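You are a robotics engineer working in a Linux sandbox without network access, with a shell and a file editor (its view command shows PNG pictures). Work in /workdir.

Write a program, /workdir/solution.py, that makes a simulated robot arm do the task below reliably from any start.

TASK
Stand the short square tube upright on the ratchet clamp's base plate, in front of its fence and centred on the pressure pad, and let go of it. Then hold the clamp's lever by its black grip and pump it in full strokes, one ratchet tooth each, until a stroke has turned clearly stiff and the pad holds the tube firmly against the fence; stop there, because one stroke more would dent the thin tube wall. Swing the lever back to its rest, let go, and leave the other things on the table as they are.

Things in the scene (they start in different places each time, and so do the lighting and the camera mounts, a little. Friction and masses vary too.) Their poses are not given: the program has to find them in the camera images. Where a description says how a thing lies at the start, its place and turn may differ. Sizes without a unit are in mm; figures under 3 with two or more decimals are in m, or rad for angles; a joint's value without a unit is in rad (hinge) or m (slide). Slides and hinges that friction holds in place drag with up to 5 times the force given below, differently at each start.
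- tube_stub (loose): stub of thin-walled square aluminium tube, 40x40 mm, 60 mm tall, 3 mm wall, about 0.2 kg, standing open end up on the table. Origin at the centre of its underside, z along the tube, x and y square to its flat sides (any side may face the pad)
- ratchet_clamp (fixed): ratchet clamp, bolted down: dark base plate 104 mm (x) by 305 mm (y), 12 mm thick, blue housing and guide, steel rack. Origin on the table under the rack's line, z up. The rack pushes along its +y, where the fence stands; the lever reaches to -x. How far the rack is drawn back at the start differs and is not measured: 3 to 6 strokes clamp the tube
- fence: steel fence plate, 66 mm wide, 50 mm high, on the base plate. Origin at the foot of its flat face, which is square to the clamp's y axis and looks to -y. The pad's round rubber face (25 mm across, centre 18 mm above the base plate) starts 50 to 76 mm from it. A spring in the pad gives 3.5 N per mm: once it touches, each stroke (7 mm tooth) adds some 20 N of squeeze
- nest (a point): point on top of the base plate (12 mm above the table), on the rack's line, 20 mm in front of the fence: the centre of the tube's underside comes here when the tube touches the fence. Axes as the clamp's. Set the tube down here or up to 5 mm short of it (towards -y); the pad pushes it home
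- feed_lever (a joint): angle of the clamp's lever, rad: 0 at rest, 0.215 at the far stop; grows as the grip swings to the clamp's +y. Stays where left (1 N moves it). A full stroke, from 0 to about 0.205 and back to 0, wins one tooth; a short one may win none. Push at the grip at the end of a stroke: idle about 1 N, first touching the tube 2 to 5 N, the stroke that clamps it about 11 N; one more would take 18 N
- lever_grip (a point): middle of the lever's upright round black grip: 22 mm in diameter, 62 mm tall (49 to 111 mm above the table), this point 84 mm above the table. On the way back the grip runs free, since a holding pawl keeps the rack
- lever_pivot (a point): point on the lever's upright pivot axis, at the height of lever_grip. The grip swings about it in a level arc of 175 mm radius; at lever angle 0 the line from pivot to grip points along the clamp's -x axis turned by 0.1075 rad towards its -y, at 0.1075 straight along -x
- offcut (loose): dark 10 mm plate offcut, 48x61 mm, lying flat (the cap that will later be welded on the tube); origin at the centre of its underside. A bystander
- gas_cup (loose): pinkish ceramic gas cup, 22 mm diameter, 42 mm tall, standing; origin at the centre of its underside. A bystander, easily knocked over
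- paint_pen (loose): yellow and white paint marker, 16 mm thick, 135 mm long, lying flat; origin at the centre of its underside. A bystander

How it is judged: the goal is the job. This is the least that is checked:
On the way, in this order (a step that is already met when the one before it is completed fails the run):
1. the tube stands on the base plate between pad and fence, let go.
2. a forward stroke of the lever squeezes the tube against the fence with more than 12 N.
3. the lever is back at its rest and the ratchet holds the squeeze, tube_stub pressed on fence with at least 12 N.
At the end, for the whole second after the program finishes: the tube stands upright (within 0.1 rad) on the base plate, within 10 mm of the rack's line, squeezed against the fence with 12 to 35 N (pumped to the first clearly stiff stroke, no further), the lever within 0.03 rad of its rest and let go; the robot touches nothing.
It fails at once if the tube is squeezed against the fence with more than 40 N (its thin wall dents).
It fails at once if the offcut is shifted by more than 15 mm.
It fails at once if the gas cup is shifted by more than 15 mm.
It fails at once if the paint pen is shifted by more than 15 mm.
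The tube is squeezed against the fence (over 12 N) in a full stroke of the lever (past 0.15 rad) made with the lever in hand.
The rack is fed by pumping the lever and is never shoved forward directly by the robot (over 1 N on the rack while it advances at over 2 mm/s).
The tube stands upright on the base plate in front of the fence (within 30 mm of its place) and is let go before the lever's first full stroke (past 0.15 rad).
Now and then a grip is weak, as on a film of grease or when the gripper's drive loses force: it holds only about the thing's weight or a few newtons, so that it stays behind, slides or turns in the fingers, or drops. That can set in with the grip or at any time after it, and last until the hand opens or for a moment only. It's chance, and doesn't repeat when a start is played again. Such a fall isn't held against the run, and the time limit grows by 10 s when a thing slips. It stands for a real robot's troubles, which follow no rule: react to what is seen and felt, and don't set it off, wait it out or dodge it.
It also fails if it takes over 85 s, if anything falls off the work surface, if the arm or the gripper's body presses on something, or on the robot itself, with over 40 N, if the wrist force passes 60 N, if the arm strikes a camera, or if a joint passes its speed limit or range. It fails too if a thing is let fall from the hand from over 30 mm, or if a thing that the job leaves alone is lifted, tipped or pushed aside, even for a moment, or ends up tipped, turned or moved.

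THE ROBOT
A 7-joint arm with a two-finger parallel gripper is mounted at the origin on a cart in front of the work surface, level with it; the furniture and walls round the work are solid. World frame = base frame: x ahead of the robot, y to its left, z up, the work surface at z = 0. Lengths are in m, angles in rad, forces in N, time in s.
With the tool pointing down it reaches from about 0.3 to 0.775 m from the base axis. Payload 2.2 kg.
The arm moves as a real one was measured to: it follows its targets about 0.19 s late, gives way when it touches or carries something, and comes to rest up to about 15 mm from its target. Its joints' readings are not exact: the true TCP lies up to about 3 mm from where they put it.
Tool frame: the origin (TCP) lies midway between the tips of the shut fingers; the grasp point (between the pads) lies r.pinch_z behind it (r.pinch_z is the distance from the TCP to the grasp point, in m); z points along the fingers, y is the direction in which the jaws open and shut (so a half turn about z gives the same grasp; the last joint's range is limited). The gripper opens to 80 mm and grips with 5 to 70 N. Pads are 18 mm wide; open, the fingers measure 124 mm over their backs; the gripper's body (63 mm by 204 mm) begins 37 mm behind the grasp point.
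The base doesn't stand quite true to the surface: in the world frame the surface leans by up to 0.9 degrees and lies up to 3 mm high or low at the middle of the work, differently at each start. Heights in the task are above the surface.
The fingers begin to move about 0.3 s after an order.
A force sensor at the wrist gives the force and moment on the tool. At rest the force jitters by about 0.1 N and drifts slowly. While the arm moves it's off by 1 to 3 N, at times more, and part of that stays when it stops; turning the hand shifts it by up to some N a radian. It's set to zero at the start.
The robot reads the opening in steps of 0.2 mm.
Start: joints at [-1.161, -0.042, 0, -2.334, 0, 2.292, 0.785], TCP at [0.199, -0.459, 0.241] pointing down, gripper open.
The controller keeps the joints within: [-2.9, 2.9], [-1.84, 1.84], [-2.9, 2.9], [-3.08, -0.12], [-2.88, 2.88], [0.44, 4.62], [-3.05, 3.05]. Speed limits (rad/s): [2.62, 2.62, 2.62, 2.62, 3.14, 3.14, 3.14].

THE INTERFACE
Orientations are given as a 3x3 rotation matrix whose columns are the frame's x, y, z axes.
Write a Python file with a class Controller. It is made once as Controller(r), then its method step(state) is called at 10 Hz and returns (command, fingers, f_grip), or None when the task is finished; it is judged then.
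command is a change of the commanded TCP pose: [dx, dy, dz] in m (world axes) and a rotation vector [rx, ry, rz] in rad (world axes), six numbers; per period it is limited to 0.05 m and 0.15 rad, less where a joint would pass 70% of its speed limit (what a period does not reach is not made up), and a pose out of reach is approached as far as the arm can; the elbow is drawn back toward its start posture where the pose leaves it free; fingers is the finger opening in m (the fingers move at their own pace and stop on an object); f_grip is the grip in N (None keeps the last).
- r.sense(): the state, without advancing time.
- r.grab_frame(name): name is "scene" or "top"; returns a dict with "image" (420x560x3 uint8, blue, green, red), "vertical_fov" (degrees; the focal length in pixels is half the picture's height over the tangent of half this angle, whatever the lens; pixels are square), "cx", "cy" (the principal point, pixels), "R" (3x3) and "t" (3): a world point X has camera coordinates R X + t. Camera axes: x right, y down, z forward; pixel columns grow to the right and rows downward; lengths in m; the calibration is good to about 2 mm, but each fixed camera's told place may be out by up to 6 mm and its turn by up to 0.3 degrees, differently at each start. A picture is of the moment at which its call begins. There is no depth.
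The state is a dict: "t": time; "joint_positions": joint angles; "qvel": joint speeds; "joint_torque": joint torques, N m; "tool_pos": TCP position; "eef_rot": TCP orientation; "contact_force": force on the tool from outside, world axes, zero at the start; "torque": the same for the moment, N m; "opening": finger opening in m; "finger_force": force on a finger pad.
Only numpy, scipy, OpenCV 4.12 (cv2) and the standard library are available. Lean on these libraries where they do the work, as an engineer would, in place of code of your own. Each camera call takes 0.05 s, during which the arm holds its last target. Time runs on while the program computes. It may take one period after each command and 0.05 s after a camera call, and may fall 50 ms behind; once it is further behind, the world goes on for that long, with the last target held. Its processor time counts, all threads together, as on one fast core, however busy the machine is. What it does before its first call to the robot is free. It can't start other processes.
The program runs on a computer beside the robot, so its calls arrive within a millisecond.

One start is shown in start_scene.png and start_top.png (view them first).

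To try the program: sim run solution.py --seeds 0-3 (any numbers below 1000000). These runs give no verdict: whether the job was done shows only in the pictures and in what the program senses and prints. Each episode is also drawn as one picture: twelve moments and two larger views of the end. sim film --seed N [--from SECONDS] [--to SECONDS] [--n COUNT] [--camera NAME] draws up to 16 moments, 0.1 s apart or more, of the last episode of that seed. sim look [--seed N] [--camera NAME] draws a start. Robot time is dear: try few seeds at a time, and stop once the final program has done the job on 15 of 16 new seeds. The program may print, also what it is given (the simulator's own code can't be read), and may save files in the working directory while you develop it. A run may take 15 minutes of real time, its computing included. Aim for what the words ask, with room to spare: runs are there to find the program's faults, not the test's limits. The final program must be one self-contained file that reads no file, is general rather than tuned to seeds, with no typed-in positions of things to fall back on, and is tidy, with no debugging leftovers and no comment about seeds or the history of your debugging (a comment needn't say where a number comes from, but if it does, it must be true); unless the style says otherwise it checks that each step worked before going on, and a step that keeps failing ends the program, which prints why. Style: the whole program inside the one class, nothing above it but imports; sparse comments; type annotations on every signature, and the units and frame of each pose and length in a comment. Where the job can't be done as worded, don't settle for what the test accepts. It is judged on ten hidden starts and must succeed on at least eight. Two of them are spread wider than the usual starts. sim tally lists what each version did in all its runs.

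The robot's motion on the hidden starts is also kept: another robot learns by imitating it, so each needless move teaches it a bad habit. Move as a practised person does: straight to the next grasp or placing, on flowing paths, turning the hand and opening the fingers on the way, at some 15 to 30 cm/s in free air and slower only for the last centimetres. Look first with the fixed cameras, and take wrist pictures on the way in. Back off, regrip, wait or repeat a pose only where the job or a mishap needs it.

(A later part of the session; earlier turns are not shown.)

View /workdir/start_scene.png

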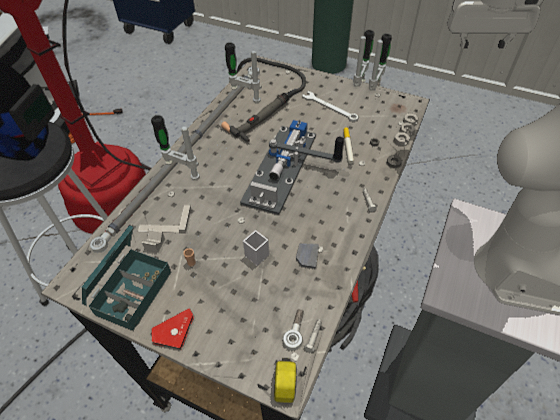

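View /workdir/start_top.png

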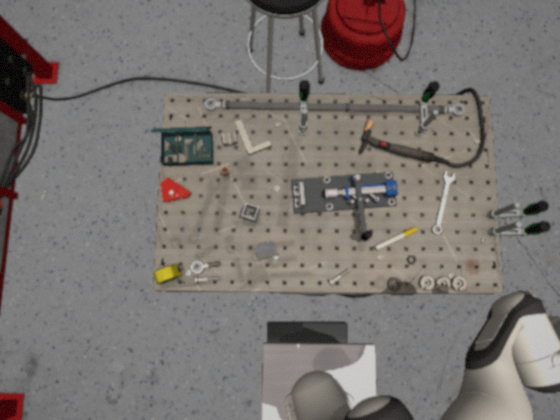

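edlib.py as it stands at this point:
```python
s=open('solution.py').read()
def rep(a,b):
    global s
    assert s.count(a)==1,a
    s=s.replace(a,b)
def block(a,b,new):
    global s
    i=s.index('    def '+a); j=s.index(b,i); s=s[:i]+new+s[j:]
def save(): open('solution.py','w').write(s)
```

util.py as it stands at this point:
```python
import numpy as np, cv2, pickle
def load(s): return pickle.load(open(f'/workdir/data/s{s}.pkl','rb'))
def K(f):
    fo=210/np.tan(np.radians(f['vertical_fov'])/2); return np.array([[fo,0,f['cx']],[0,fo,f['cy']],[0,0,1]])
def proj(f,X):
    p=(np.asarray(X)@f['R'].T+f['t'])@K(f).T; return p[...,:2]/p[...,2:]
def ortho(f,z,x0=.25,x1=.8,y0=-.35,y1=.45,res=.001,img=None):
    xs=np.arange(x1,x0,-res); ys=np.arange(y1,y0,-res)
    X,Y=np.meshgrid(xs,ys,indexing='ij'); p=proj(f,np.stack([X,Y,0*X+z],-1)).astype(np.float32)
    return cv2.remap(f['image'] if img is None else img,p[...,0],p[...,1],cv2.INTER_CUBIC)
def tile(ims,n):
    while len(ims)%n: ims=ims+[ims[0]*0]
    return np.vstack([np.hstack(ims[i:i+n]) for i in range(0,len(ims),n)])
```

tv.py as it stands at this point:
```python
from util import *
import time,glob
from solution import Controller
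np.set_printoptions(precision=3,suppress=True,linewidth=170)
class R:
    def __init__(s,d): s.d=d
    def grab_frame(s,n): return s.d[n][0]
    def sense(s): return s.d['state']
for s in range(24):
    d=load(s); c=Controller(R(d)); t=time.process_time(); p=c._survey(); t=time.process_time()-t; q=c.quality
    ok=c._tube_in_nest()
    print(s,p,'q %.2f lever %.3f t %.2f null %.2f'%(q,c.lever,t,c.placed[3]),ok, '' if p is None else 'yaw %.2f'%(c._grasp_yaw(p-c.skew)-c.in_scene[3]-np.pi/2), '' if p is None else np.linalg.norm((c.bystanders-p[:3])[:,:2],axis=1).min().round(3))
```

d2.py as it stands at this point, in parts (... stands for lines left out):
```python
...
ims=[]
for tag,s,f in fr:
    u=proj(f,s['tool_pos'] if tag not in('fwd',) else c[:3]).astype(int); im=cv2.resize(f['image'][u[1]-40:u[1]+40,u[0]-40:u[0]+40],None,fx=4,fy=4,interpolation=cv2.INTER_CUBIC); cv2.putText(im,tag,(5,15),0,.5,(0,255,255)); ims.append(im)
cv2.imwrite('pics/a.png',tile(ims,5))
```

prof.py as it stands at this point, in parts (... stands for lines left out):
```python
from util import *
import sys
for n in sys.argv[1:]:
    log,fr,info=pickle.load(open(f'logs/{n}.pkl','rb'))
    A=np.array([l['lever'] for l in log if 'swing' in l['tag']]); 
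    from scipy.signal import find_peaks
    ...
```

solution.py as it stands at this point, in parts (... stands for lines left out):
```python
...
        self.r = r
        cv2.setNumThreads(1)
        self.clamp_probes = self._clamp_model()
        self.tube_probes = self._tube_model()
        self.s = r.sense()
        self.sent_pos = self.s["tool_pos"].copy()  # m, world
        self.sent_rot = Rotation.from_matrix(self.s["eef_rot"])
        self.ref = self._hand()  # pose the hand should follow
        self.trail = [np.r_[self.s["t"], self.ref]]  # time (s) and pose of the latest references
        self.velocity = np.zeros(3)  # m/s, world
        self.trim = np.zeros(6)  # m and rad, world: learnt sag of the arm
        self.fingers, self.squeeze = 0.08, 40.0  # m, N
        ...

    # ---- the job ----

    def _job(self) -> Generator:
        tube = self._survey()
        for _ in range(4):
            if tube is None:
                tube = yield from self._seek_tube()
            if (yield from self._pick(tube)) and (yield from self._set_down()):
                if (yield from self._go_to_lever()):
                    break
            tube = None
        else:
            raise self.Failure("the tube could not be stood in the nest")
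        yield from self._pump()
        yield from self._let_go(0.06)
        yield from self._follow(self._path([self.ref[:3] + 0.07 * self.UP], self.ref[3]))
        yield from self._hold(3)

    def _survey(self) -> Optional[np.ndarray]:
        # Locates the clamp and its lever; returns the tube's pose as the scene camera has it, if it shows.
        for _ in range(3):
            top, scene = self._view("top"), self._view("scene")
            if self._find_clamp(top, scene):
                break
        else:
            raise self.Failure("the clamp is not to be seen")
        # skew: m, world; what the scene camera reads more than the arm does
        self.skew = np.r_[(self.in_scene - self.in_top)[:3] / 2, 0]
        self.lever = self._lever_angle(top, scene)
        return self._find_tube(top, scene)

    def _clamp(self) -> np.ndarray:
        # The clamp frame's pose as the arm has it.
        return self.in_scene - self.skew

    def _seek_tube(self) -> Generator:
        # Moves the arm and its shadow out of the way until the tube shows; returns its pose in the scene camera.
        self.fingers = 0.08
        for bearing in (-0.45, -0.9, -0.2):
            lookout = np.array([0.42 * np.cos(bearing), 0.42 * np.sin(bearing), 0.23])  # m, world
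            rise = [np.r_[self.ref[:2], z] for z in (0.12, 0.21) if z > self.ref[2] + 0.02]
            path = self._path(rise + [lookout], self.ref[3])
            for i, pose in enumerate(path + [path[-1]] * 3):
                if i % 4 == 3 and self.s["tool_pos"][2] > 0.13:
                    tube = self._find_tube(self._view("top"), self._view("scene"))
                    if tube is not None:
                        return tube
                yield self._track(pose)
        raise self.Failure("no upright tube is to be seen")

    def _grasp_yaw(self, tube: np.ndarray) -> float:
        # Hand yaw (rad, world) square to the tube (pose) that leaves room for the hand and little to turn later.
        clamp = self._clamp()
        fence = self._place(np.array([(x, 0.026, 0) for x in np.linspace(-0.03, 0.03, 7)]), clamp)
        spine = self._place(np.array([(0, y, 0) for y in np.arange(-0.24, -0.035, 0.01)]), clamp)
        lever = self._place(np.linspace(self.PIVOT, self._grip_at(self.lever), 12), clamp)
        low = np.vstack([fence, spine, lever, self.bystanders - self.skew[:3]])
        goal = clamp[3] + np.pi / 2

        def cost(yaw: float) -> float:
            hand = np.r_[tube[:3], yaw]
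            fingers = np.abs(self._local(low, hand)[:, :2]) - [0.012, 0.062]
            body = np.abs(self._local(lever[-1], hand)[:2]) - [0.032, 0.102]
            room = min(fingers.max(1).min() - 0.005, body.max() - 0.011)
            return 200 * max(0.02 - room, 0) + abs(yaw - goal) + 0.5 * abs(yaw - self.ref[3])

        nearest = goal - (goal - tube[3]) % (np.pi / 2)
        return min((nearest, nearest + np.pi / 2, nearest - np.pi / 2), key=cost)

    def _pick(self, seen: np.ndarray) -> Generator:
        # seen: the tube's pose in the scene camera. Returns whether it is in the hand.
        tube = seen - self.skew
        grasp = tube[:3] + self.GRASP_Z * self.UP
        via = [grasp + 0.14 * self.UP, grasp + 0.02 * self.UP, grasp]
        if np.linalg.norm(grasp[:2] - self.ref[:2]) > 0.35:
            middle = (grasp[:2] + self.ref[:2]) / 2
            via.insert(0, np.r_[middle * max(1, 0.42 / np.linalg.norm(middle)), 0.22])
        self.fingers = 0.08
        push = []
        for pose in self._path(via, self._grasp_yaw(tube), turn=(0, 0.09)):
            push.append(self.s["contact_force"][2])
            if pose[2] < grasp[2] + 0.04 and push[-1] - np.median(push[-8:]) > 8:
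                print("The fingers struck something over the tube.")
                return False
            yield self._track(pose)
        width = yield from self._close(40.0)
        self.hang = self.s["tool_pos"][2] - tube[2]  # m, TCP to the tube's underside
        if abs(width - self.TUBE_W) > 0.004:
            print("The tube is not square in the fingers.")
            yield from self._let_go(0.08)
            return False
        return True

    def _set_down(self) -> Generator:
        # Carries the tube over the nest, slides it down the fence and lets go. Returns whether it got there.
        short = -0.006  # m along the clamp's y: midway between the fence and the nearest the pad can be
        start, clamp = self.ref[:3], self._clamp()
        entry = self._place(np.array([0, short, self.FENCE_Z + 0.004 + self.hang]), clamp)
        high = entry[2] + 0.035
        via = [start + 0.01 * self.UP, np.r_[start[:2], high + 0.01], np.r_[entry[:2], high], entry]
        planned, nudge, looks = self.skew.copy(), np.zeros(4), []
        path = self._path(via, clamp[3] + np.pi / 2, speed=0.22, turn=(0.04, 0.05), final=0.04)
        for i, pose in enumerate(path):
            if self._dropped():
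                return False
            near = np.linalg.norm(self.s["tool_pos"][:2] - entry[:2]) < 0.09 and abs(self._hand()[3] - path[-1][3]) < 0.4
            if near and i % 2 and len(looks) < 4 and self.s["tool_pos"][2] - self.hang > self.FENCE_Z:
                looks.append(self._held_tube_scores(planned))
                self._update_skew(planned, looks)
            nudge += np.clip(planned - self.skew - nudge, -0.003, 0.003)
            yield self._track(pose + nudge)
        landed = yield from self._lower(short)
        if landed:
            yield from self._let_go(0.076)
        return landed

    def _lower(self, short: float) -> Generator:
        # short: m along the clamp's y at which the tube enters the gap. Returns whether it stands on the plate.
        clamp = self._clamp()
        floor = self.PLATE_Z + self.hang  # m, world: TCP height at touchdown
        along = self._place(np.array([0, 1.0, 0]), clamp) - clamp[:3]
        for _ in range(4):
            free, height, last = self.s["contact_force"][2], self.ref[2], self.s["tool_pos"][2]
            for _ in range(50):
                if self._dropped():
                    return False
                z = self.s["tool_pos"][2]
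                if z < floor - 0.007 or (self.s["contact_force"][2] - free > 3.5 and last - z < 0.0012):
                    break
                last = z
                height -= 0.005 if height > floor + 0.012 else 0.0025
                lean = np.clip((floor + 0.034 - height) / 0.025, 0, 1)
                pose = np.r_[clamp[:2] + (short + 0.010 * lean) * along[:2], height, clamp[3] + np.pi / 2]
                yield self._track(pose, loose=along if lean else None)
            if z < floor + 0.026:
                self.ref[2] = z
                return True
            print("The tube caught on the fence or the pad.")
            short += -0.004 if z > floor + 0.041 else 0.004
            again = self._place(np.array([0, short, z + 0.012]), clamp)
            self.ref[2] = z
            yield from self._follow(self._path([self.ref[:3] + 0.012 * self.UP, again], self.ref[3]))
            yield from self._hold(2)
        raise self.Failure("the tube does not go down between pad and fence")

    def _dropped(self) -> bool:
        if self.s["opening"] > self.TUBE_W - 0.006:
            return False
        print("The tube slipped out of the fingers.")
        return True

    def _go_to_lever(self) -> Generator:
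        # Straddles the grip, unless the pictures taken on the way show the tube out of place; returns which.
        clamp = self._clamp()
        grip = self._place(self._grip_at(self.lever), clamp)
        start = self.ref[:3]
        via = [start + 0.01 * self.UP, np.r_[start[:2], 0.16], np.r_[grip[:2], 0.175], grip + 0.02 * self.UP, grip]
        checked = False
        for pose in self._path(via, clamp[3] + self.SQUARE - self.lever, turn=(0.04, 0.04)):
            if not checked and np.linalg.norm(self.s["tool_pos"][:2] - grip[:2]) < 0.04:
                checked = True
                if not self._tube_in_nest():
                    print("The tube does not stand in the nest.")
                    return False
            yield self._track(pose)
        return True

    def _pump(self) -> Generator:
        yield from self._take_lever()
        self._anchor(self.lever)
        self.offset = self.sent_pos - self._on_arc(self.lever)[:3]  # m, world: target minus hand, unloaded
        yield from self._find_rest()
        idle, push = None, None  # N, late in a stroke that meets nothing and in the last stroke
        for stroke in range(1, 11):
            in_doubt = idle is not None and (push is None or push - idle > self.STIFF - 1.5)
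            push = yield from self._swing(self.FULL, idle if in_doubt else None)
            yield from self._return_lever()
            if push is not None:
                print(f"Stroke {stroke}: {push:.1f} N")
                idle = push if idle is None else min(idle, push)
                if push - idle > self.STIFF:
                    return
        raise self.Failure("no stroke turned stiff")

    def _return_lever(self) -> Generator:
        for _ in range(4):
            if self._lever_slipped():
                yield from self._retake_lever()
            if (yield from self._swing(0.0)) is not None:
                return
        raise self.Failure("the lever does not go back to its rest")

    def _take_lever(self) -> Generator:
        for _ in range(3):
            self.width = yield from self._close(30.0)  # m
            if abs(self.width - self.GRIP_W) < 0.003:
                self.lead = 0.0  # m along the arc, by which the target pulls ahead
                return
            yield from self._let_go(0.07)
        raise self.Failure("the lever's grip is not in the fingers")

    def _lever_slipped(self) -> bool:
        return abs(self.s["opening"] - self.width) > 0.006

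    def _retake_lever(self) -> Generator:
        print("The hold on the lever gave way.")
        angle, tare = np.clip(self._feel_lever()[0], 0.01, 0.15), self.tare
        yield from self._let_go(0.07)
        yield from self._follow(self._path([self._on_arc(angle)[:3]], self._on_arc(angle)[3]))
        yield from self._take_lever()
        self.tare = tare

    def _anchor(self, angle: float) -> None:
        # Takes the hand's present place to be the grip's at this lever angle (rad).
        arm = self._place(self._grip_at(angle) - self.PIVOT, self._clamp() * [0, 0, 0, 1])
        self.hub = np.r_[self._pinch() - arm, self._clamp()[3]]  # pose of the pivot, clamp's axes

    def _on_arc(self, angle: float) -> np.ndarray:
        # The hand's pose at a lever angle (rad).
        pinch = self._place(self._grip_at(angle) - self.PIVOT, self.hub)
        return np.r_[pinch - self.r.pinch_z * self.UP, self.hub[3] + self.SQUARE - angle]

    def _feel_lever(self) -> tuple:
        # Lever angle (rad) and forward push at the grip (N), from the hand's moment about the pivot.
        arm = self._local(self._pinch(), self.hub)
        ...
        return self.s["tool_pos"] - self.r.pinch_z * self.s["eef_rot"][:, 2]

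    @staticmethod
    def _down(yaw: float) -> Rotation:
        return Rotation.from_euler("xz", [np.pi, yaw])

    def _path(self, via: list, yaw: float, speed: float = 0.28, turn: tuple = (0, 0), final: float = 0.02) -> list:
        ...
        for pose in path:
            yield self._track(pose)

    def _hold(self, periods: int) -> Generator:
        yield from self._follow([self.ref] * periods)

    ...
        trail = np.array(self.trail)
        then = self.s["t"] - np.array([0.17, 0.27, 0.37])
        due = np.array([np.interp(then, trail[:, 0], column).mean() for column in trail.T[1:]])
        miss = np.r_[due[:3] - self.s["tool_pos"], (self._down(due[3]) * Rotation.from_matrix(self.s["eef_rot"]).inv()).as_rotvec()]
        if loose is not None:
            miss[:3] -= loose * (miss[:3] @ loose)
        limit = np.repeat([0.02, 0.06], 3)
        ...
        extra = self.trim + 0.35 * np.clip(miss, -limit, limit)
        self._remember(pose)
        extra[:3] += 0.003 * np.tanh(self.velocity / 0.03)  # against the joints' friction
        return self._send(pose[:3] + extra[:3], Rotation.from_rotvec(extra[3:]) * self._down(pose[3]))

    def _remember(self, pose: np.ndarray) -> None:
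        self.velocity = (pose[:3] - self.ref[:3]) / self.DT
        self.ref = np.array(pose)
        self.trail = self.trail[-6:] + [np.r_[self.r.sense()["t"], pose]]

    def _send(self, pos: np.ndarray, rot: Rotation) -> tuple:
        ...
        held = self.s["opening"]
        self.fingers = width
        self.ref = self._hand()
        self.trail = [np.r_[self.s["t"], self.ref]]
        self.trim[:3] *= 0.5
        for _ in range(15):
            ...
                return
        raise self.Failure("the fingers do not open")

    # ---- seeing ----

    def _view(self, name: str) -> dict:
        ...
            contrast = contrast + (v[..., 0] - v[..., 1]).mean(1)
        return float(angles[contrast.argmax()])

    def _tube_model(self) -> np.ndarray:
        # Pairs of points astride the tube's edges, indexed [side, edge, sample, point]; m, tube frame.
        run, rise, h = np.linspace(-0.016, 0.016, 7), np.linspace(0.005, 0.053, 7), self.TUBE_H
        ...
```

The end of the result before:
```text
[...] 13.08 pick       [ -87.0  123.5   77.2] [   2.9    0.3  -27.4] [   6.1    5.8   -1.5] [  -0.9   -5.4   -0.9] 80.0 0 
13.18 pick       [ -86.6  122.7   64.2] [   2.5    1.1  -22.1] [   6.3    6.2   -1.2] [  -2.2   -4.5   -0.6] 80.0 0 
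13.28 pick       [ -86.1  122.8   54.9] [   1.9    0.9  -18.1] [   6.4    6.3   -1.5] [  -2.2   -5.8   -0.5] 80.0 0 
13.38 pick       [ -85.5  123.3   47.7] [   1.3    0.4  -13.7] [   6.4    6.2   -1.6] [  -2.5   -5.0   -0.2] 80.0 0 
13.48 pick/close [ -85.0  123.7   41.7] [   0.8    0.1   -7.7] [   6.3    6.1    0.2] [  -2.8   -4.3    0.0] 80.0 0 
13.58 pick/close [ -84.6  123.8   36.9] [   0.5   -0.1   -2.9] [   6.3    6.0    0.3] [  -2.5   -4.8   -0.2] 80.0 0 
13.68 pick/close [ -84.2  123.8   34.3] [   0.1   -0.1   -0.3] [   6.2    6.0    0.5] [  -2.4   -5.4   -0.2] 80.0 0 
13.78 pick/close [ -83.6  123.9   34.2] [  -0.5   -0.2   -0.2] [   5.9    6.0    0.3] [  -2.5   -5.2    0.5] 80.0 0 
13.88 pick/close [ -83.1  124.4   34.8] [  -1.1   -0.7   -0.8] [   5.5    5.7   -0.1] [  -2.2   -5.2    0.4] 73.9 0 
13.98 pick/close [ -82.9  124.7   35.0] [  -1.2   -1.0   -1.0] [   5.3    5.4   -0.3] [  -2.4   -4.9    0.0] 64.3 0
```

```bash
cd /workdir; cp solution.py v2.py; cat > ed3.py <<'E'
from edlib import *
rep("""        self.tube_probes = self._tube_model()
""","""        self.upright, self.lying = self._tube_model(True), self._tube_model(False)
""")
rep("""        self.trail = [np.r_[self.s["t"], self.ref]]  # time (s) and pose of the latest references
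""","""        self.tilt = 0.0  # rad about the tool's y axis; positive points the fingers along its x
        self.trail = [np.r_[self.s["t"], self.ref, self.tilt]]  # time (s), pose and tilt of the latest references
""")
rep("""        self.trail = [np.r_[self.s["t"], self.ref]]
""","""        self.trail = [np.r_[self.s["t"], self.ref, self.tilt]]
""")
rep("""[np.r_[self.r.sense()["t"], pose]]""","""[np.r_[self.r.sense()["t"], pose, self.tilt]]""")
rep("""    def _down(yaw: float) -> Rotation:
        return Rotation.from_euler("xz", [np.pi, yaw])""","""    def _down(yaw: float, tilt: float = 0.0) -> Rotation:
        return Rotation.from_euler("xyz", [np.pi, -tilt, yaw])""")
rep("""        miss = np.r_[due[:3] - self.s["tool_pos"], (self._down(due[3]) * Rotation.from_matrix(self.s["eef_rot"]).inv()).as_rotvec()]
""","""        turn = self._down(*due[3:]) * Rotation.from_matrix(self.s["eef_rot"]).inv()
        miss = np.r_[due[:3] - self.s["tool_pos"], turn.as_rotvec()]
""")
rep("Rotation.from_rotvec(extra[3:]) * self._down(pose[3]))","Rotation.from_rotvec(extra[3:]) * self._down(pose[3], self.tilt))")
block('_job','    def _pump','''    def _job(self) -> Generator:
        seen = self._survey()
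        for _ in range(5):
            if (yield from self._load(seen)):
                break
            seen = None
        else:
            raise self.Failure("the tube could not be stood in the nest")
        yield from self._pump()
        yield from self._let_go(0.06)
        yield from self._follow(self._path([self.ref[:3] + 0.07 * self.UP], self.ref[3]))
        yield from self._hold(2)

    def _survey(self) -> Optional[np.ndarray]:
        # Locates the clamp, its lever and the clutter; returns the tube's pose in the scene camera, if it shows.
        for _ in range(3):
            top, scene = self._view("top"), self._view("scene")
            if self._find_clamp(top, scene):
                break
        else:
            raise self.Failure("the clamp is not to be seen")
        self.skew = np.r_[(self.in_scene - self.in_top)[:3] / 2, 0]  # m, world: scene camera's reading minus the arm's
        self.lever = self._lever_angle(top, scene)  # rad
        self.obstacles = self._find_obstacles(top)  # m, world, as the scene camera has them
        return self._find_tube(top, scene, self.upright)

    def _clamp(self) -> np.ndarray:
        # The clamp frame's pose as the arm has it.
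        return self.in_scene - self.skew

    def _load(self, seen: Optional[np.ndarray]) -> Generator:
        # One try at getting the tube (pose in the scene camera, if known) into the nest and the hand to the lever.
        shape = self.upright
        if seen is None:
            seen, shape = yield from self._seek_tube()
        if shape is self.upright and self._in_nest(seen):
            return (yield from self._go_to_lever(check=False))
        tube = seen - self.skew
        if shape is self.upright:
            held = yield from self._pick(tube, self._grasp_yaw(tube), self.GRASP_Z, 0.08)
        else:
            held = yield from self._pick_lying(tube)
        return held and (yield from self._set_down()) and (yield from self._go_to_lever(check=True))

    def _seek_tube(self) -> Generator:
        # Moves the arm and its shadow aside until the tube shows; returns its pose in the scene camera and its shape.
        self.fingers = 0.08
        if self.tilt:
            yield from self._lean(0.0, self._pinch() + 0.08 * self.UP)
        for bearing in (-0.5, -0.9, -0.2):  # rad about the base
            lookout = np.array([0.42 * np.cos(bearing), 0.42 * np.sin(bearing), 0.23])  # m, world
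            rise = [np.r_[self.ref[:2], z] for z in (0.12, 0.2) if z > self.ref[2] + 0.02]
            path = self._path(rise + [lookout], self.ref[3], speed=0.2)
            for i, pose in enumerate(path + [path[-1]] * 4):
                if i % 5 == 4 and self.s["tool_pos"][2] > 0.13:
                    top, scene = self._view("top"), self._view("scene")
                    for shape in (self.upright, self.lying):
                        seen = self._find_tube(top, scene, shape)
                        if seen is not None:
                            return seen, shape
                yield self._track(pose)
        raise self.Failure("the tube is not to be seen")

    def _room(self, tcp: np.ndarray, yaw: float, tilt: float = 0.0) -> float:
        # Least gap (m) between the obstacles and the open hand with its TCP at tcp (m, world); yaw and tilt in rad.
        points = self._down(yaw, tilt).inv().apply(self.obstacles - self.skew[:3] - tcp)
        # fingers, body and wrist: centre along z, half sizes; m, tool frame
        boxes = ((-0.023, (0.012, 0.062, 0.023)), (-0.08, (0.032, 0.102, 0.034)), (-0.2, (0.06, 0.06, 0.09)))
        return min(float((np.abs(points - z * self.UP) - half).max(1).min()) for z, half in boxes)

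    def _grasp_yaw(self, tube: np.ndarray) -> float:
        # Hand yaw (rad) square to the upright tube (pose) that leaves room for the hand and little to turn later.
        goal = self._clamp()[3] + np.pi / 2

        def cost(yaw: float) -> float:
            room = self._room(tube[:3] + (self.GRASP_Z - 0.004) * self.UP, yaw)
            return 300 * max(0.015 - room, 0) + abs(yaw - goal) + 0.5 * abs(yaw - self.ref[3])

        nearest = goal - (goal - tube[3]) % (np.pi / 2)
        return min((nearest, nearest + np.pi / 2, nearest - np.pi / 2), key=cost)

    def _pick(self, tube: np.ndarray, yaw: float, height: float, width: float) -> Generator:
        # Takes the tube (pose) from above: hand at yaw (rad), TCP height (m) over its underside, open to width (m).
        grasp = tube[:3] + height * self.UP
        via = [grasp + 0.14 * self.UP, grasp + 0.02 * self.UP, grasp]
        if np.linalg.norm(grasp[:2] - self.ref[:2]) > 0.35:
            middle = (grasp[:2] + self.ref[:2]) / 2
            via.insert(0, np.r_[middle * max(1, 0.42 / np.linalg.norm(middle)), 0.22])
        self.fingers = width
        push = []
        for pose in self._path(via, yaw, turn=(0, 0.09)):
            push.append(self.s["contact_force"][2])
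            if pose[2] < grasp[2] + 0.04 and push[-1] - np.median(push[-8:]) > 8:
                print("The fingers struck something beside the tube.")
                return False
            yield self._track(pose)
        return (yield from self._grip_tube(tube[2]))

    def _grip_tube(self, base: float) -> Generator:
        # base: m, world height of the tube's underside. Returns whether the tube is in the hand.
        width = yield from self._close(40.0)
        self.hang = self.s["tool_pos"][2] - base  # m, TCP to the tube's underside
        if abs(width - self.TUBE_W) < 0.004:
            return True
        print("The tube is not square in the fingers.")
        yield from self._let_go(0.08)
        return False

    def _pick_lying(self, tube: np.ndarray) -> Generator:
        # Takes a toppled tube (pose, x along it) to a clear spot and stands it up; returns whether it is held upright.
        print("The tube lies on its side.")
        if not (yield from self._pick(tube, tube[3] % np.pi, 0.021, 0.068)):
            return False
        spot, start = self._clear_spot(tube), self.ref[:3]
        via = [start + 0.01 * self.UP, np.r_[start[:2], 0.16], np.r_[spot[:2], 0.16], np.r_[spot[:2], self.hang + 0.03],
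               np.r_[spot[:2], self.hang + 0.012]]
        for pose in self._path(via, spot[3], speed=0.2, turn=(0.07, 0.04)):
            if self._dropped():
                return False
            yield self._track(pose)
        if not (yield from self._descend(self.hang)):
            return False
        base = self._hand() - np.r_[self.hang * self.UP, 0]  # pose under the tube's middle
        yield from self._let_go(0.068)
        yield from self._lean(np.pi / 4, self._place(np.array([-0.008, 0, 0.026]), base))
        if not (yield from self._grip_tube(base[2])):
            return False
        yield from self._lean(np.pi / 4, self._place(np.array([0, 0, 0.06]), base))
        yield from self._lean(-np.pi / 4, self._place(np.array([0.006, 0, 0.058]), base))
        if not (yield from self._descend(base[2] + 0.032)):
            return False
        yield from self._let_go(0.068)
        yield from self._lean(0.0, base[:3] + (self.GRASP_Z + self.r.pinch_z) * self.UP)
        return (yield from self._grip_tube(base[2]))

    def _clear_spot(self, tube: np.ndarray) -> np.ndarray:
        # A pose on the table near the tube (pose), with room for the hand to lean either way across the arm.
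        def merit(spot: np.ndarray) -> float:
            room = min(self._room(spot[:3] + 0.008 * self.UP, spot[3], tilt) for tilt in (-np.pi / 4, 0, np.pi / 4))
            footprint = np.linalg.norm(self.obstacles[:, :2] - self.skew[:2] - spot[:2], axis=1).min() - 0.036
            return min(room, footprint, 0.025) - 0.02 * np.linalg.norm(spot[:2] - tube[:2])

        bearings = np.arctan2(*self._clamp()[1::-1]) + np.arange(0.15, 0.65, 0.06)
        return max((np.array([reach * np.cos(a), reach * np.sin(a), 0, a + np.pi / 2])
                    for reach in (0.47, 0.5, 0.53, 0.56) for a in bearings[bearings < 0.85]), key=merit)

    def _set_down(self) -> Generator:
        # Carries the tube over the nest, slides it down the fence and lets go. Returns whether it got there.
        short = -0.006  # m along the clamp's y: about midway between the fence and the nearest the pad can be
        start, clamp = self.ref[:3], self._clamp()
        entry = self._place(np.array([0, short, self.FENCE_Z + 0.004 + self.hang]), clamp)
        high = entry[2] + 0.035
        via = [start + 0.01 * self.UP, np.r_[start[:2], high + 0.01], np.r_[entry[:2], high], entry]
        planned, nudge, looks = self.skew.copy(), np.zeros(4), []
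        path = self._path(via, clamp[3] + np.pi / 2, speed=0.22, turn=(0.04, 0.05), final=0.04)
        for i, pose in enumerate(path):
            if self._dropped():
                return False
            away = self._hand() - path[-1]
            if i % 2 and len(looks) < 4 and np.linalg.norm(away[:2]) < 0.09 and away[2] > 0 and abs(away[3]) < 0.4:
                self._sight_held_tube(planned, looks)
            nudge += np.clip(planned - self.skew - nudge, -0.003, 0.003)
            yield self._track(pose + nudge)
        floor = self.PLATE_Z + self.hang  # m, world: TCP height at touchdown
        clamp, way = self._clamp(), 0
        for shift in (0.004, 0.008, -0.004, -0.008, None):  # m along the clamp's y, away from what was struck first
            if not (yield from self._descend(floor, into_fence=0.004 - self._local(self.ref[:3], clamp)[1])):
                return False
            excess = self.s["tool_pos"][2] - floor
            if excess < 0.024:
                yield from self._let_go(0.076)
                return True
            if shift is None:
                raise self.Failure("the tube does not go down between pad and fence")
            print("The tube caught on the fence or the pad.")
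            way = way or (-1 if excess > 0.041 else 1)
            self._ease_off()
            again = self._place(np.array([0, short + way * shift, self.ref[2] + 0.012]), clamp)
            yield from self._follow(self._path([self.ref[:3] + 0.012 * self.UP, again], self.ref[3]))
            yield from self._hold(2)

    def _descend(self, floor: float, into_fence: float = 0.0) -> Generator:
        # Lowers the tube until it rests, expected at TCP height floor (m, world); returns whether it is still held.
        # Once below the fence's top, the hand moves into_fence (m) along the clamp's y.
        along = self._place(np.array([0, 1.0, 0]), self._clamp() * [0, 0, 0, 1])
        start, height = self.ref, self.ref[2]
        free, last = self.s["contact_force"][2], self.s["tool_pos"][2]
        while height > floor - 0.04:
            if self._dropped():
                return False
            z = self.s["tool_pos"][2]
            if z < floor - 0.008 or (self.s["contact_force"][2] - free > 3.5 and last - z < 0.0012):
                break
            last = z
            height -= 0.005 if height > floor + 0.012 else 0.0025
            lean = into_fence * np.clip((floor + 0.03 - height) / 0.022, 0, 1)
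            yield self._track(np.r_[start[:2] + lean * along[:2], height, start[3]], loose=along if lean else None)
        return True

    def _dropped(self) -> bool:
        if self.s["opening"] > self.TUBE_W - 0.004:
            return False
        print("The tube slipped out of the fingers.")
        return True

    def _go_to_lever(self, check: bool) -> Generator:
        # Straddles the grip, unless a check on the way shows the tube out of place; returns whether it got there.
        start, clamp = self.ref[:3], self._clamp()
        grip = self._place(self._grip_at(self.lever), clamp)
        rise = [start + 0.01 * self.UP, np.r_[start[:2], 0.16]] if start[2] < 0.14 else []
        via = rise + [np.r_[grip[:2], 0.175], grip + 0.02 * self.UP, grip]
        for pose in self._path(via, clamp[3] + self.SQUARE - self.lever, turn=(0.04 * bool(rise), 0.04)):
            if check and np.linalg.norm(self.s["tool_pos"][:2] - grip[:2]) < 0.04:
                check = False
                if not self._tube_shows_in_nest():
                    print("The tube is not seen in the nest.")
                    return False
            yield self._track(pose)
        return True

''')
rep('''    def _hold(self''','''    def _lean(self, tilt: float, pinch: np.ndarray) -> Generator:
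        # Tilts the hand to tilt (rad) while the grasp point moves straight to pinch (m, world).
        def reach() -> np.ndarray:
            return self._down(self.ref[3], self.tilt).apply(self.r.pinch_z * self.UP)

        first, start = self.tilt, self.ref[:3] - reach()
        periods = int(max(abs(tilt - first) / 0.06, np.linalg.norm(pinch - start) / 0.008)) + 2
        for share in (1 - np.cos(np.linspace(0, np.pi, periods + 1)[1:])) / 2:
            self.tilt = tilt + (first - tilt) * (1 - share)
            yield self._track(np.r_[start + share * (pinch - start) + reach(), self.ref[3]])

    def _hold(self''')
block('_let_go','    # ---- seeing','''    def _ease_off(self) -> None:
        # Stops pushing: the reference goes to where the hand is.
        self.ref = np.r_[self.s["tool_pos"], self.ref[3]]
        self.trail = [np.r_[self.s["t"], self.ref, self.tilt]]
        self.velocity = np.zeros(3)
        self.trim[:3] *= 0.5

    def _let_go(self, width: float) -> Generator:
        # Opens the fingers to width (m) and waits until they are off the thing.
        held, self.fingers = self.s["opening"], width
        self._ease_off()
        for _ in range(15):
            yield self._track(self.ref)
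            if self.s["opening"] > min(held + 0.008, width - 0.002):
                return
        raise self.Failure("the fingers do not open")

''')
import edlib
i=edlib.s.index('    def _tube_model')
edlib.s=edlib.s[:i]+'''    def _find_obstacles(self, top: dict) -> np.ndarray:
        # Points (m, world, as the scene camera has them) on the clamp and on whatever is not the table's colour.
        parts = [(x, 0.026, self.FENCE_Z) for x in np.linspace(-0.033, 0.033, 7)]
        parts += [(x, y, 0.045) for x in (-0.014, 0.014) for y in np.arange(-0.25, -0.04, 0.012)]
        parts += [(x, y, self.PLATE_Z) for x in np.linspace(-0.049, 0.055, 6) for y in np.linspace(-0.253, 0.052, 16)]
        grip = self._grip_at(self.lever)
        parts += [(x, y, 0.058) for x, y, _ in np.linspace(self.PIVOT, grip, 12)]
        parts += [(grip[0] + x, grip[1] + y, z) for x in (-0.01, 0.01) for y in (-0.01, 0.01) for z in (0.07, 0.09, 0.111)]
        points = [self._place(np.array(parts), self.in_scene)]
        for sign, least, z in ((-1, 0.2, 0.042), (1, 0.13, 0.01)):  # warm things are as tall as the cup, cool ones flat
            image, where = self._plan_view(top, z)
            tint = sign * (cv2.blur(image[..., 1], (3, 3)) - np.median(image[..., 1]))
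            places = where[::3, ::3][tint[::3, ::3] > least] + (self.in_scene - self.in_top)[:2]
            points.append(np.insert(places, 2, z, axis=1))
        return np.vstack(points)

    def _tube_model(self, upright: bool) -> dict:
        # probes: pairs of points astride the edges, indexed [side, edge, sample, point]; m, from under its middle
        # tops: the top seen square-on in 2 mm cells, at each of yaws (rad)
        half = np.array([self.TUBE_W if upright else self.TUBE_H, self.TUBE_W]) / 2
        h = self.TUBE_H if upright else self.TUBE_W
        probes = []
        for k in range(4):
            d, w = half[k % 2], half[1 - k % 2]
            run, rise = np.linspace(0.004 - w, w - 0.004, 7), np.linspace(0.005, h - 0.007, 7)
            side = [[((d - 0.0015, y, h), (d + 0.0035, y, h)) for y in run],  # top against the outside
                    [((d - 0.0015, y, h), (d - 0.0065, y, h)) if upright else  # rim against the bore
                     ((d - 0.004, y, h), (d + 0.002, y, h)) for y in run],
                    [((d, y, 0.003), (d + 0.0025, y, 0)) for y in run],  # foot
                    [((d, w - 0.003, z), (d, w + 0.003, z)) for z in rise],  # corners
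                    [((d, 0.003 - w, z), (d, -0.003 - w, z)) for z in rise]]
            probes.append(self._place(np.array(side), np.array([0, 0, 0, k * np.pi / 2])))
        n = 14 if upright else 19
        x, y = np.meshgrid(*[np.arange(-n, n + 1) * 0.002] * 2, indexing="ij")
        yaws = np.arange(9 if upright else 18) * np.pi / 18
        out = np.array([np.maximum(abs(np.cos(a) * x + np.sin(a) * y) - half[0], abs(np.cos(a) * y - np.sin(a) * x) - half[1])
                        for a in yaws])
        tops = np.exp(-((out + 0.0015) / 0.003) ** 2) if upright else -np.tanh(out / 0.002)
        return {"probes": np.array(probes), "tops": tops.astype(np.float32), "yaws": yaws, "height": h,
                "least": 1.2 if upright else 1.6}

    def _tube_edges(self, view: dict, shape: dict, poses: np.ndarray) -> tuple:
        # Per pose: the step in colour across each edge, saturating at 1, and how well each side shows.
        v = self._sample(view, shape["probes"], poses)
        step = (v[..., 0, :] - v[..., 1, :]) / np.float32([0.22, 0.1, 0.06])
        size = np.linalg.norm(step, axis=-1, keepdims=True) + 1e-6
        ray = view["eye"] - poses[:, :3]
        facing = np.cos(np.arctan2(ray[:, 1:2], ray[:, :1]) - poses[:, 3:] - np.arange(4) * np.pi / 2)
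        shows = np.clip(facing * np.hypot(ray[:, :1], ray[:, 1:2]) / ray[:, 2:] / 0.3, 0, 1)
        return (step * np.tanh(size) / size).mean(3), shows

    def _tube_score(self, top: dict, scene: dict, shape: dict, poses: np.ndarray) -> np.ndarray:
        # poses: as the scene camera has them
        total = 0
        for view, shift in ((scene, 0), (top, (self.in_top - self.in_scene) * [1, 1, 0, 0])):
            step, shows = self._tube_edges(view, shape, poses + shift)
            edge = np.linalg.norm(step, axis=-1)
            total = total + (step[:, :, :2, 0].sum(2) + 0.5 * edge[:, :, 0] + shows * edge[:, :, 2:].sum(2)).sum(1) / 10
        return total

    def _find_tube(self, top: dict, scene: dict, shape: dict) -> Optional[np.ndarray]:
        # The tube's pose as the scene camera has it, if it shows in this shape on the table or the plate.
        def score(poses: np.ndarray) -> np.ndarray:
            return self._tube_score(top, scene, shape, poses)

        guesses, h, margin = [], shape["height"], shape["tops"].shape[1] // 2
        for view, shift in ((scene, np.zeros(3)), (top, (self.in_scene - self.in_top)[:3])):
            image, where = self._plan_view(view, h)
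            grey = image[..., 0].copy()
            match = np.array([cv2.matchTemplate(grey, face, cv2.TM_CCOEFF_NORMED) for face in shape["tops"]])
            best = match.max(0)
            peaks = np.argwhere(best == cv2.dilate(best, np.ones((9, 9))))
            for i, j in peaks[np.argsort(-best[tuple(peaks.T)])[:12]]:
                face = np.r_[where[i + margin, j + margin], h]
                raised = face + (view["eye"] - face) * self.PLATE_Z / (view["eye"][2] - h)
                if np.all(np.abs(self._local(raised + shift, self.in_scene)[:2] - [0.003, -0.1]) < [0.052, 0.152]):
                    face = raised
                guesses.append(np.r_[face + shift - h * self.UP, shape["yaws"][match[:, i, j].argmax()]])
        fits = sorted((self._search(score, g, (0.004, 0.004, 0, 0.1), (2, 2, 0, 1), 1) for g in guesses), key=lambda f: f[1])
        fits = [self._search(score, f[0], (0.003, 0.003, 0, 0.12), (2, 2, 0, 2), 3) for f in fits[-3:]]
        pose, quality = max(fits, key=lambda f: f[1])
        self.quality = quality
        return pose if quality > shape["least"] else None

    def _sight_held_tube(self, skew: np.ndarray, looks: list) -> None:
        # Corrects skew (m, world) by where the held tube's outline shows; looks gathers each picture's scores.
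        view = self._view("scene")
        pose = self._hand() + np.r_[self.hang * self.s["eef_rot"][:, 2], 0] + skew
        changes = self._grid((0.014, 0.014, 0, 0), (14, 14, 0, 0))
        step, shows = self._tube_edges(view, self.upright, pose + changes)
        looks.append((shows * np.linalg.norm(step[:, :, 2:], axis=-1).sum(2)).sum(1))
        fit = np.mean(looks, 0) - 0.4 * (np.linalg.norm(changes, axis=1) / 0.014) ** 2
        self.fit = fit.max()
        if fit.max() > 1.7:
            # Along the line of sight a shift looks like a change of height, so it is trusted less.
            sight = np.r_[view["eye"][:2] - pose[:2], 0, 0]
            sight /= np.linalg.norm(sight)
            change = changes[fit.argmax()]
            self.skew = skew + change + sight * (np.clip(0.6 * (change @ sight), -0.004, 0.004) - change @ sight)

    def _tube_shows_in_nest(self) -> bool:
        top, scene = self._view("top"), self._view("scene")
        pose, quality = self._search(lambda p: self._tube_score(top, scene, self.upright, p),
                                     self.in_scene + np.r_[self.PLATE_Z * self.UP, 0], (0.016, 0.016, 0, 0.3), (8, 8, 0, 2), 3)
        self.placed = *self._local(pose[:3], self.in_scene)[:2], pose[3] - self.in_scene[3], quality
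        return quality > 0.9 and self._in_nest(pose)

    def _in_nest(self, seen: np.ndarray) -> bool:
        # seen: the upright tube's pose in the scene camera
        x, y, _ = self._local(seen[:3], self.in_scene)
        askew = (seen[3] - self.in_scene[3] + np.pi / 4) % (np.pi / 2) - np.pi / 4
        return bool(abs(x) < 0.006 and -0.007 < y < 0.005 and abs(askew) < 0.15)
'''
save()
E
python3 ed3.py
cat > tv.py <<'E'
from util import *
import time,glob,sys
from solution import Controller
np.set_printoptions(precision=3,suppress=True,linewidth=170)
class R:
    pinch_z=.0088
    def __init__(s,d): s.d=d
    def grab_frame(s,n): return s.d[n][0]
    def sense(s): return s.d['state']
ims=[]
for s in range(24):
    d=load(s); c=Controller(R(d)); t=time.process_time(); p=c._survey(); t=time.process_time()-t; q=c.quality
    c._find_tube(c._view('top'),c._view('scene'),c.lying)
    if p is None: p=np.array([.367,.215,0,.85])
    y=c._grasp_yaw(p-c.skew); t1=time.process_time(); sp=c._clear_spot(c._clamp()+[-.05,.08,0,0]); t1=time.process_time()-t1
    print(s,'q %.2f t %.2f lyingnull %.2f yaw %.2f room %.3f'%(q,t,c.quality,y-c.in_scene[3]-np.pi/2,c._room(p[:3]-c.skew[:3]+[0,0,.03],y)),len(c.obstacles),sp,min(c._room(sp[:3]+[0,0,.008],sp[3],a) for a in(-.78,0,.78)).__round__(3),round(t1,2))
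    im=ortho(d['top'][0],.02,.25,.8,-.2,.55,.002)
    px=lambda o:(int((.55-o[1])/.002),int((.8-o[0])/.002))
    for o in c.obstacles-2*c.skew[:3]: cv2.circle(im,px(o),0,(0,0,255) if o[2]>.02 else (255,0,0))
    cv2.circle(im,px(sp),5,(0,255,0),2); u=np.array([-np.sin(y),np.cos(y)])*.062; cv2.line(im,px(p[:2]+u),px(p[:2]-u),(0,255,255)); ims.append(im)
cv2.imwrite('pics/a.png',tile(ims,5))
for n in('d9fa_10','ca72_11'):
    log,fr,info=pickle.load(open(f'logs/{n}.pkl','rb')); r=R(dict(top=[fr[0][2]],scene=[fr[1][2]],state=fr[0][1])); c=Controller(r); c._survey()
    for i in range(2,len(fr)-1):
        if fr[i][0]=='top':
            r.d.update(top=[fr[i][2]],scene=[fr[i+1][2]]); T,S=c._view('top'),c._view('scene'); c._find_tube(T,S,c.upright); q=c.quality; c.lying['least']=0
            print(n,round(fr[i][1]['t'],1),round(q,2),c._find_tube(T,S,c.lying),round(c.quality,2))
E
OPENBLAS_NUM_THREADS=1 python3 tv.py
```

View /workdir/pics/a.png

```text
0 q 1.51 t 0.19 lyingnull 1.20 yaw 0.30 room 0.028 1047 [0.488 0.207 0.    1.973] 0.019 0.01
1 q 1.68 t 0.15 lyingnull 1.29 yaw 0.15 room 0.023 1455 [0.43  0.254 0.    2.104] 0.013 0.01
2 q 1.55 t 0.16 lyingnull 1.24 yaw -0.82 room 0.059 1414 [0.449 0.219 0.    2.025] 0.028 0.01
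3 q 1.75 t 0.16 lyingnull 1.22 yaw -0.63 room 0.037 1066 [0.476 0.232 0.    2.024] 0.026 0.01
4 q 1.66 t 0.18 lyingnull 1.38 yaw -0.39 room 0.020 3017 [0.445 0.288 0.    2.146] 0.011 0.02
5 q 1.58 t 0.16 lyingnull 1.27 yaw -0.23 room 0.026 2603 [0.428 0.313 0.    2.202] 0.002 0.01
6 q 1.71 t 0.17 lyingnull 1.29 yaw 0.35 room 0.034 914 [0.417 0.276 0.    2.156] 0.009 0.01
7 q 1.74 t 0.16 lyingnull 1.24 yaw -0.44 room 0.020 3606 [0.401 0.245 0.    2.12 ] 0.005 0.02
8 q 1.69 t 0.15 lyingnull 1.37 yaw -0.96 room 0.034 1375 [0.427 0.261 0.    2.119] 0.025 0.01
9 q 1.83 t 0.15 lyingnull 1.34 yaw -1.82 room 0.020 1793 [0.416 0.219 0.    2.055] 0.016 0.01
10 q 1.64 t 0.16 lyingnull 1.18 yaw 0.17 room 0.034 1048 [0.492 0.196 0.    1.95 ] 0.026 0.01
11 q 1.85 t 0.16 lyingnull 1.19 yaw -1.03 room 0.033 1227 [0.45  0.28  0.    2.127] 0.022 0.01
12 q 1.61 t 0.16 lyingnull 1.36 yaw 0.27 room 0.034 1276 [0.489 0.205 0.    1.969] 0.019 0.01
13 q 1.66 t 0.16 lyingnull 1.18 yaw -1.03 room 0.047 1025 [0.46  0.264 0.    2.092] 0.019 0.01
14 q 1.80 t 0.15 lyingnull 1.28 yaw -0.17 room 0.027 1025 [0.396 0.253 0.    2.14 ] 0.021 0.01
15 q 1.74 t 0.17 lyingnull 1.32 yaw 0.21 room 0.014 1192 [0.472 0.302 0.    2.14 ] 0.011 0.01
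16 q 1.67 t 0.16 lyingnull 1.21 yaw -0.54 room 0.058 2045 [0.432 0.251 0.    2.097] 0.026 0.01
17 q 1.76 t 0.17 lyingnull 1.29 yaw -0.29 room 0.034 2609 [0.461 0.262 0.    2.087] 0.013 0.02
18 q 1.83 t 0.16 lyingnull 1.18 yaw -0.37 room 0.014 1296 [0.418 0.275 0.    2.153] 0.012 0.01
19 q 1.78 t 0.16 lyingnull 1.20 yaw -0.50 room 0.035 947 [0.448 0.283 0.    2.133] 0.022 0.01
20 q 0.89 t 0.17 lyingnull 1.13 yaw -0.65 room 0.042 987 [0.435 0.247 0.    2.086] 0.024 0.01
21 q 1.66 t 0.15 lyingnull 1.31 yaw -0.23 room 0.063 989 [0.454 0.274 0.    2.115] 0.025 0.01
22 q 1.53 t 0.16 lyingnull 1.19 yaw -0.54 room 0.020 3320 [0.448 0.284 0.    2.135] 0.021 0.02
23 q 1.93 t 0.15 lyingnull 1.29 yaw -1.12 room 0.034 1376 [0.467 0.25  0.    2.062] 0.02 0.01
d9fa_10 8.0 0.86 [0.621 0.194 0.    0.327] 1.75
d9fa_10 8.5 0.88 [0.622 0.195 0.    0.335] 1.9
d9fa_10 9.1 0.87 [0.62  0.194 0.    0.303] 2.18
d9fa_10 9.6 0.86 [0.62  0.194 0.    0.303] 2.18
d9fa_10 10.2 0.81 [0.62  0.194 0.    0.299] 2.19
d9fa_10 10.7 0.84 [0.621 0.194 0.    0.303] 2.19
d9fa_10 11.6 0.89 [0.62  0.194 0.    0.299] 2.18
d9fa_10 12.1 0.86 [0.62  0.194 0.    0.303] 2.19
d9fa_10 12.7 0.84 [0.62  0.194 0.    0.303] 2.18
d9fa_10 13.2 0.87 [0.62  0.194 0.    0.299] 2.19
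d9fa_10 13.9 0.83 [0.62  0.194 0.    0.303] 2.19
d9fa_10 14.4 0.89 [0.62  0.194 0.    0.313] 2.18
d9fa_10 15.0 0.89 [0.62  0.194 0.    0.299] 2.19
d9fa_10 15.6 0.84 [0.62  0.194 0.    0.303] 2.19
d9fa_10 16.1 0.83 [0.62  0.194 0.    0.299] 2.19
d9fa_10 16.5 0.84 [0.621 0.194 0.    0.313] 2.18
ca72_11 8.4 0.86 [0.508 0.095 0.    1.48 ] 1.4
ca72_11 8.9 0.86 [0.507 0.096 0.    1.48 ] 1.28
ca72_11 9.5 0.86 [0.508 0.095 0.    1.496] 1.61
ca72_11 10.0 0.83 [0.508 0.095 0.    1.472] 2.02
ca72_11 10.6 0.85 [0.508 0.095 0.    1.482] 2.02
ca72_11 11.1 0.87 [0.508 0.095 0.    1.482] 2.02
ca72_11 12.0 0.84 [0.508 0.095 0.    1.482] 2.02
ca72_11 12.6 0.84 [0.508 0.095 0.    1.482] 2.02
ca72_11 13.1 0.84 [0.508 0.095 0.    1.487] 2.02
ca72_11 13.7 0.87 [0.508 0.095 0.    1.482] 2.01
ca72_11 14.3 0.84 [0.508 0.095 0.    1.482] 2.01
ca72_11 14.9 0.86 [0.508 0.095 0.    1.482] 2.02
ca72_11 15.4 0.85 [0.508 0.095 0.    1.482] 2.02
ca72_11 16.0 0.85 [0.508 0.095 0.    1.482] 2.02
ca72_11 16.5 0.83 [0.508 0.095 0.    1.482] 2.01
ca72_11 16.9 0.84 [0.508 0.095 0.    1.482] 2.02
```

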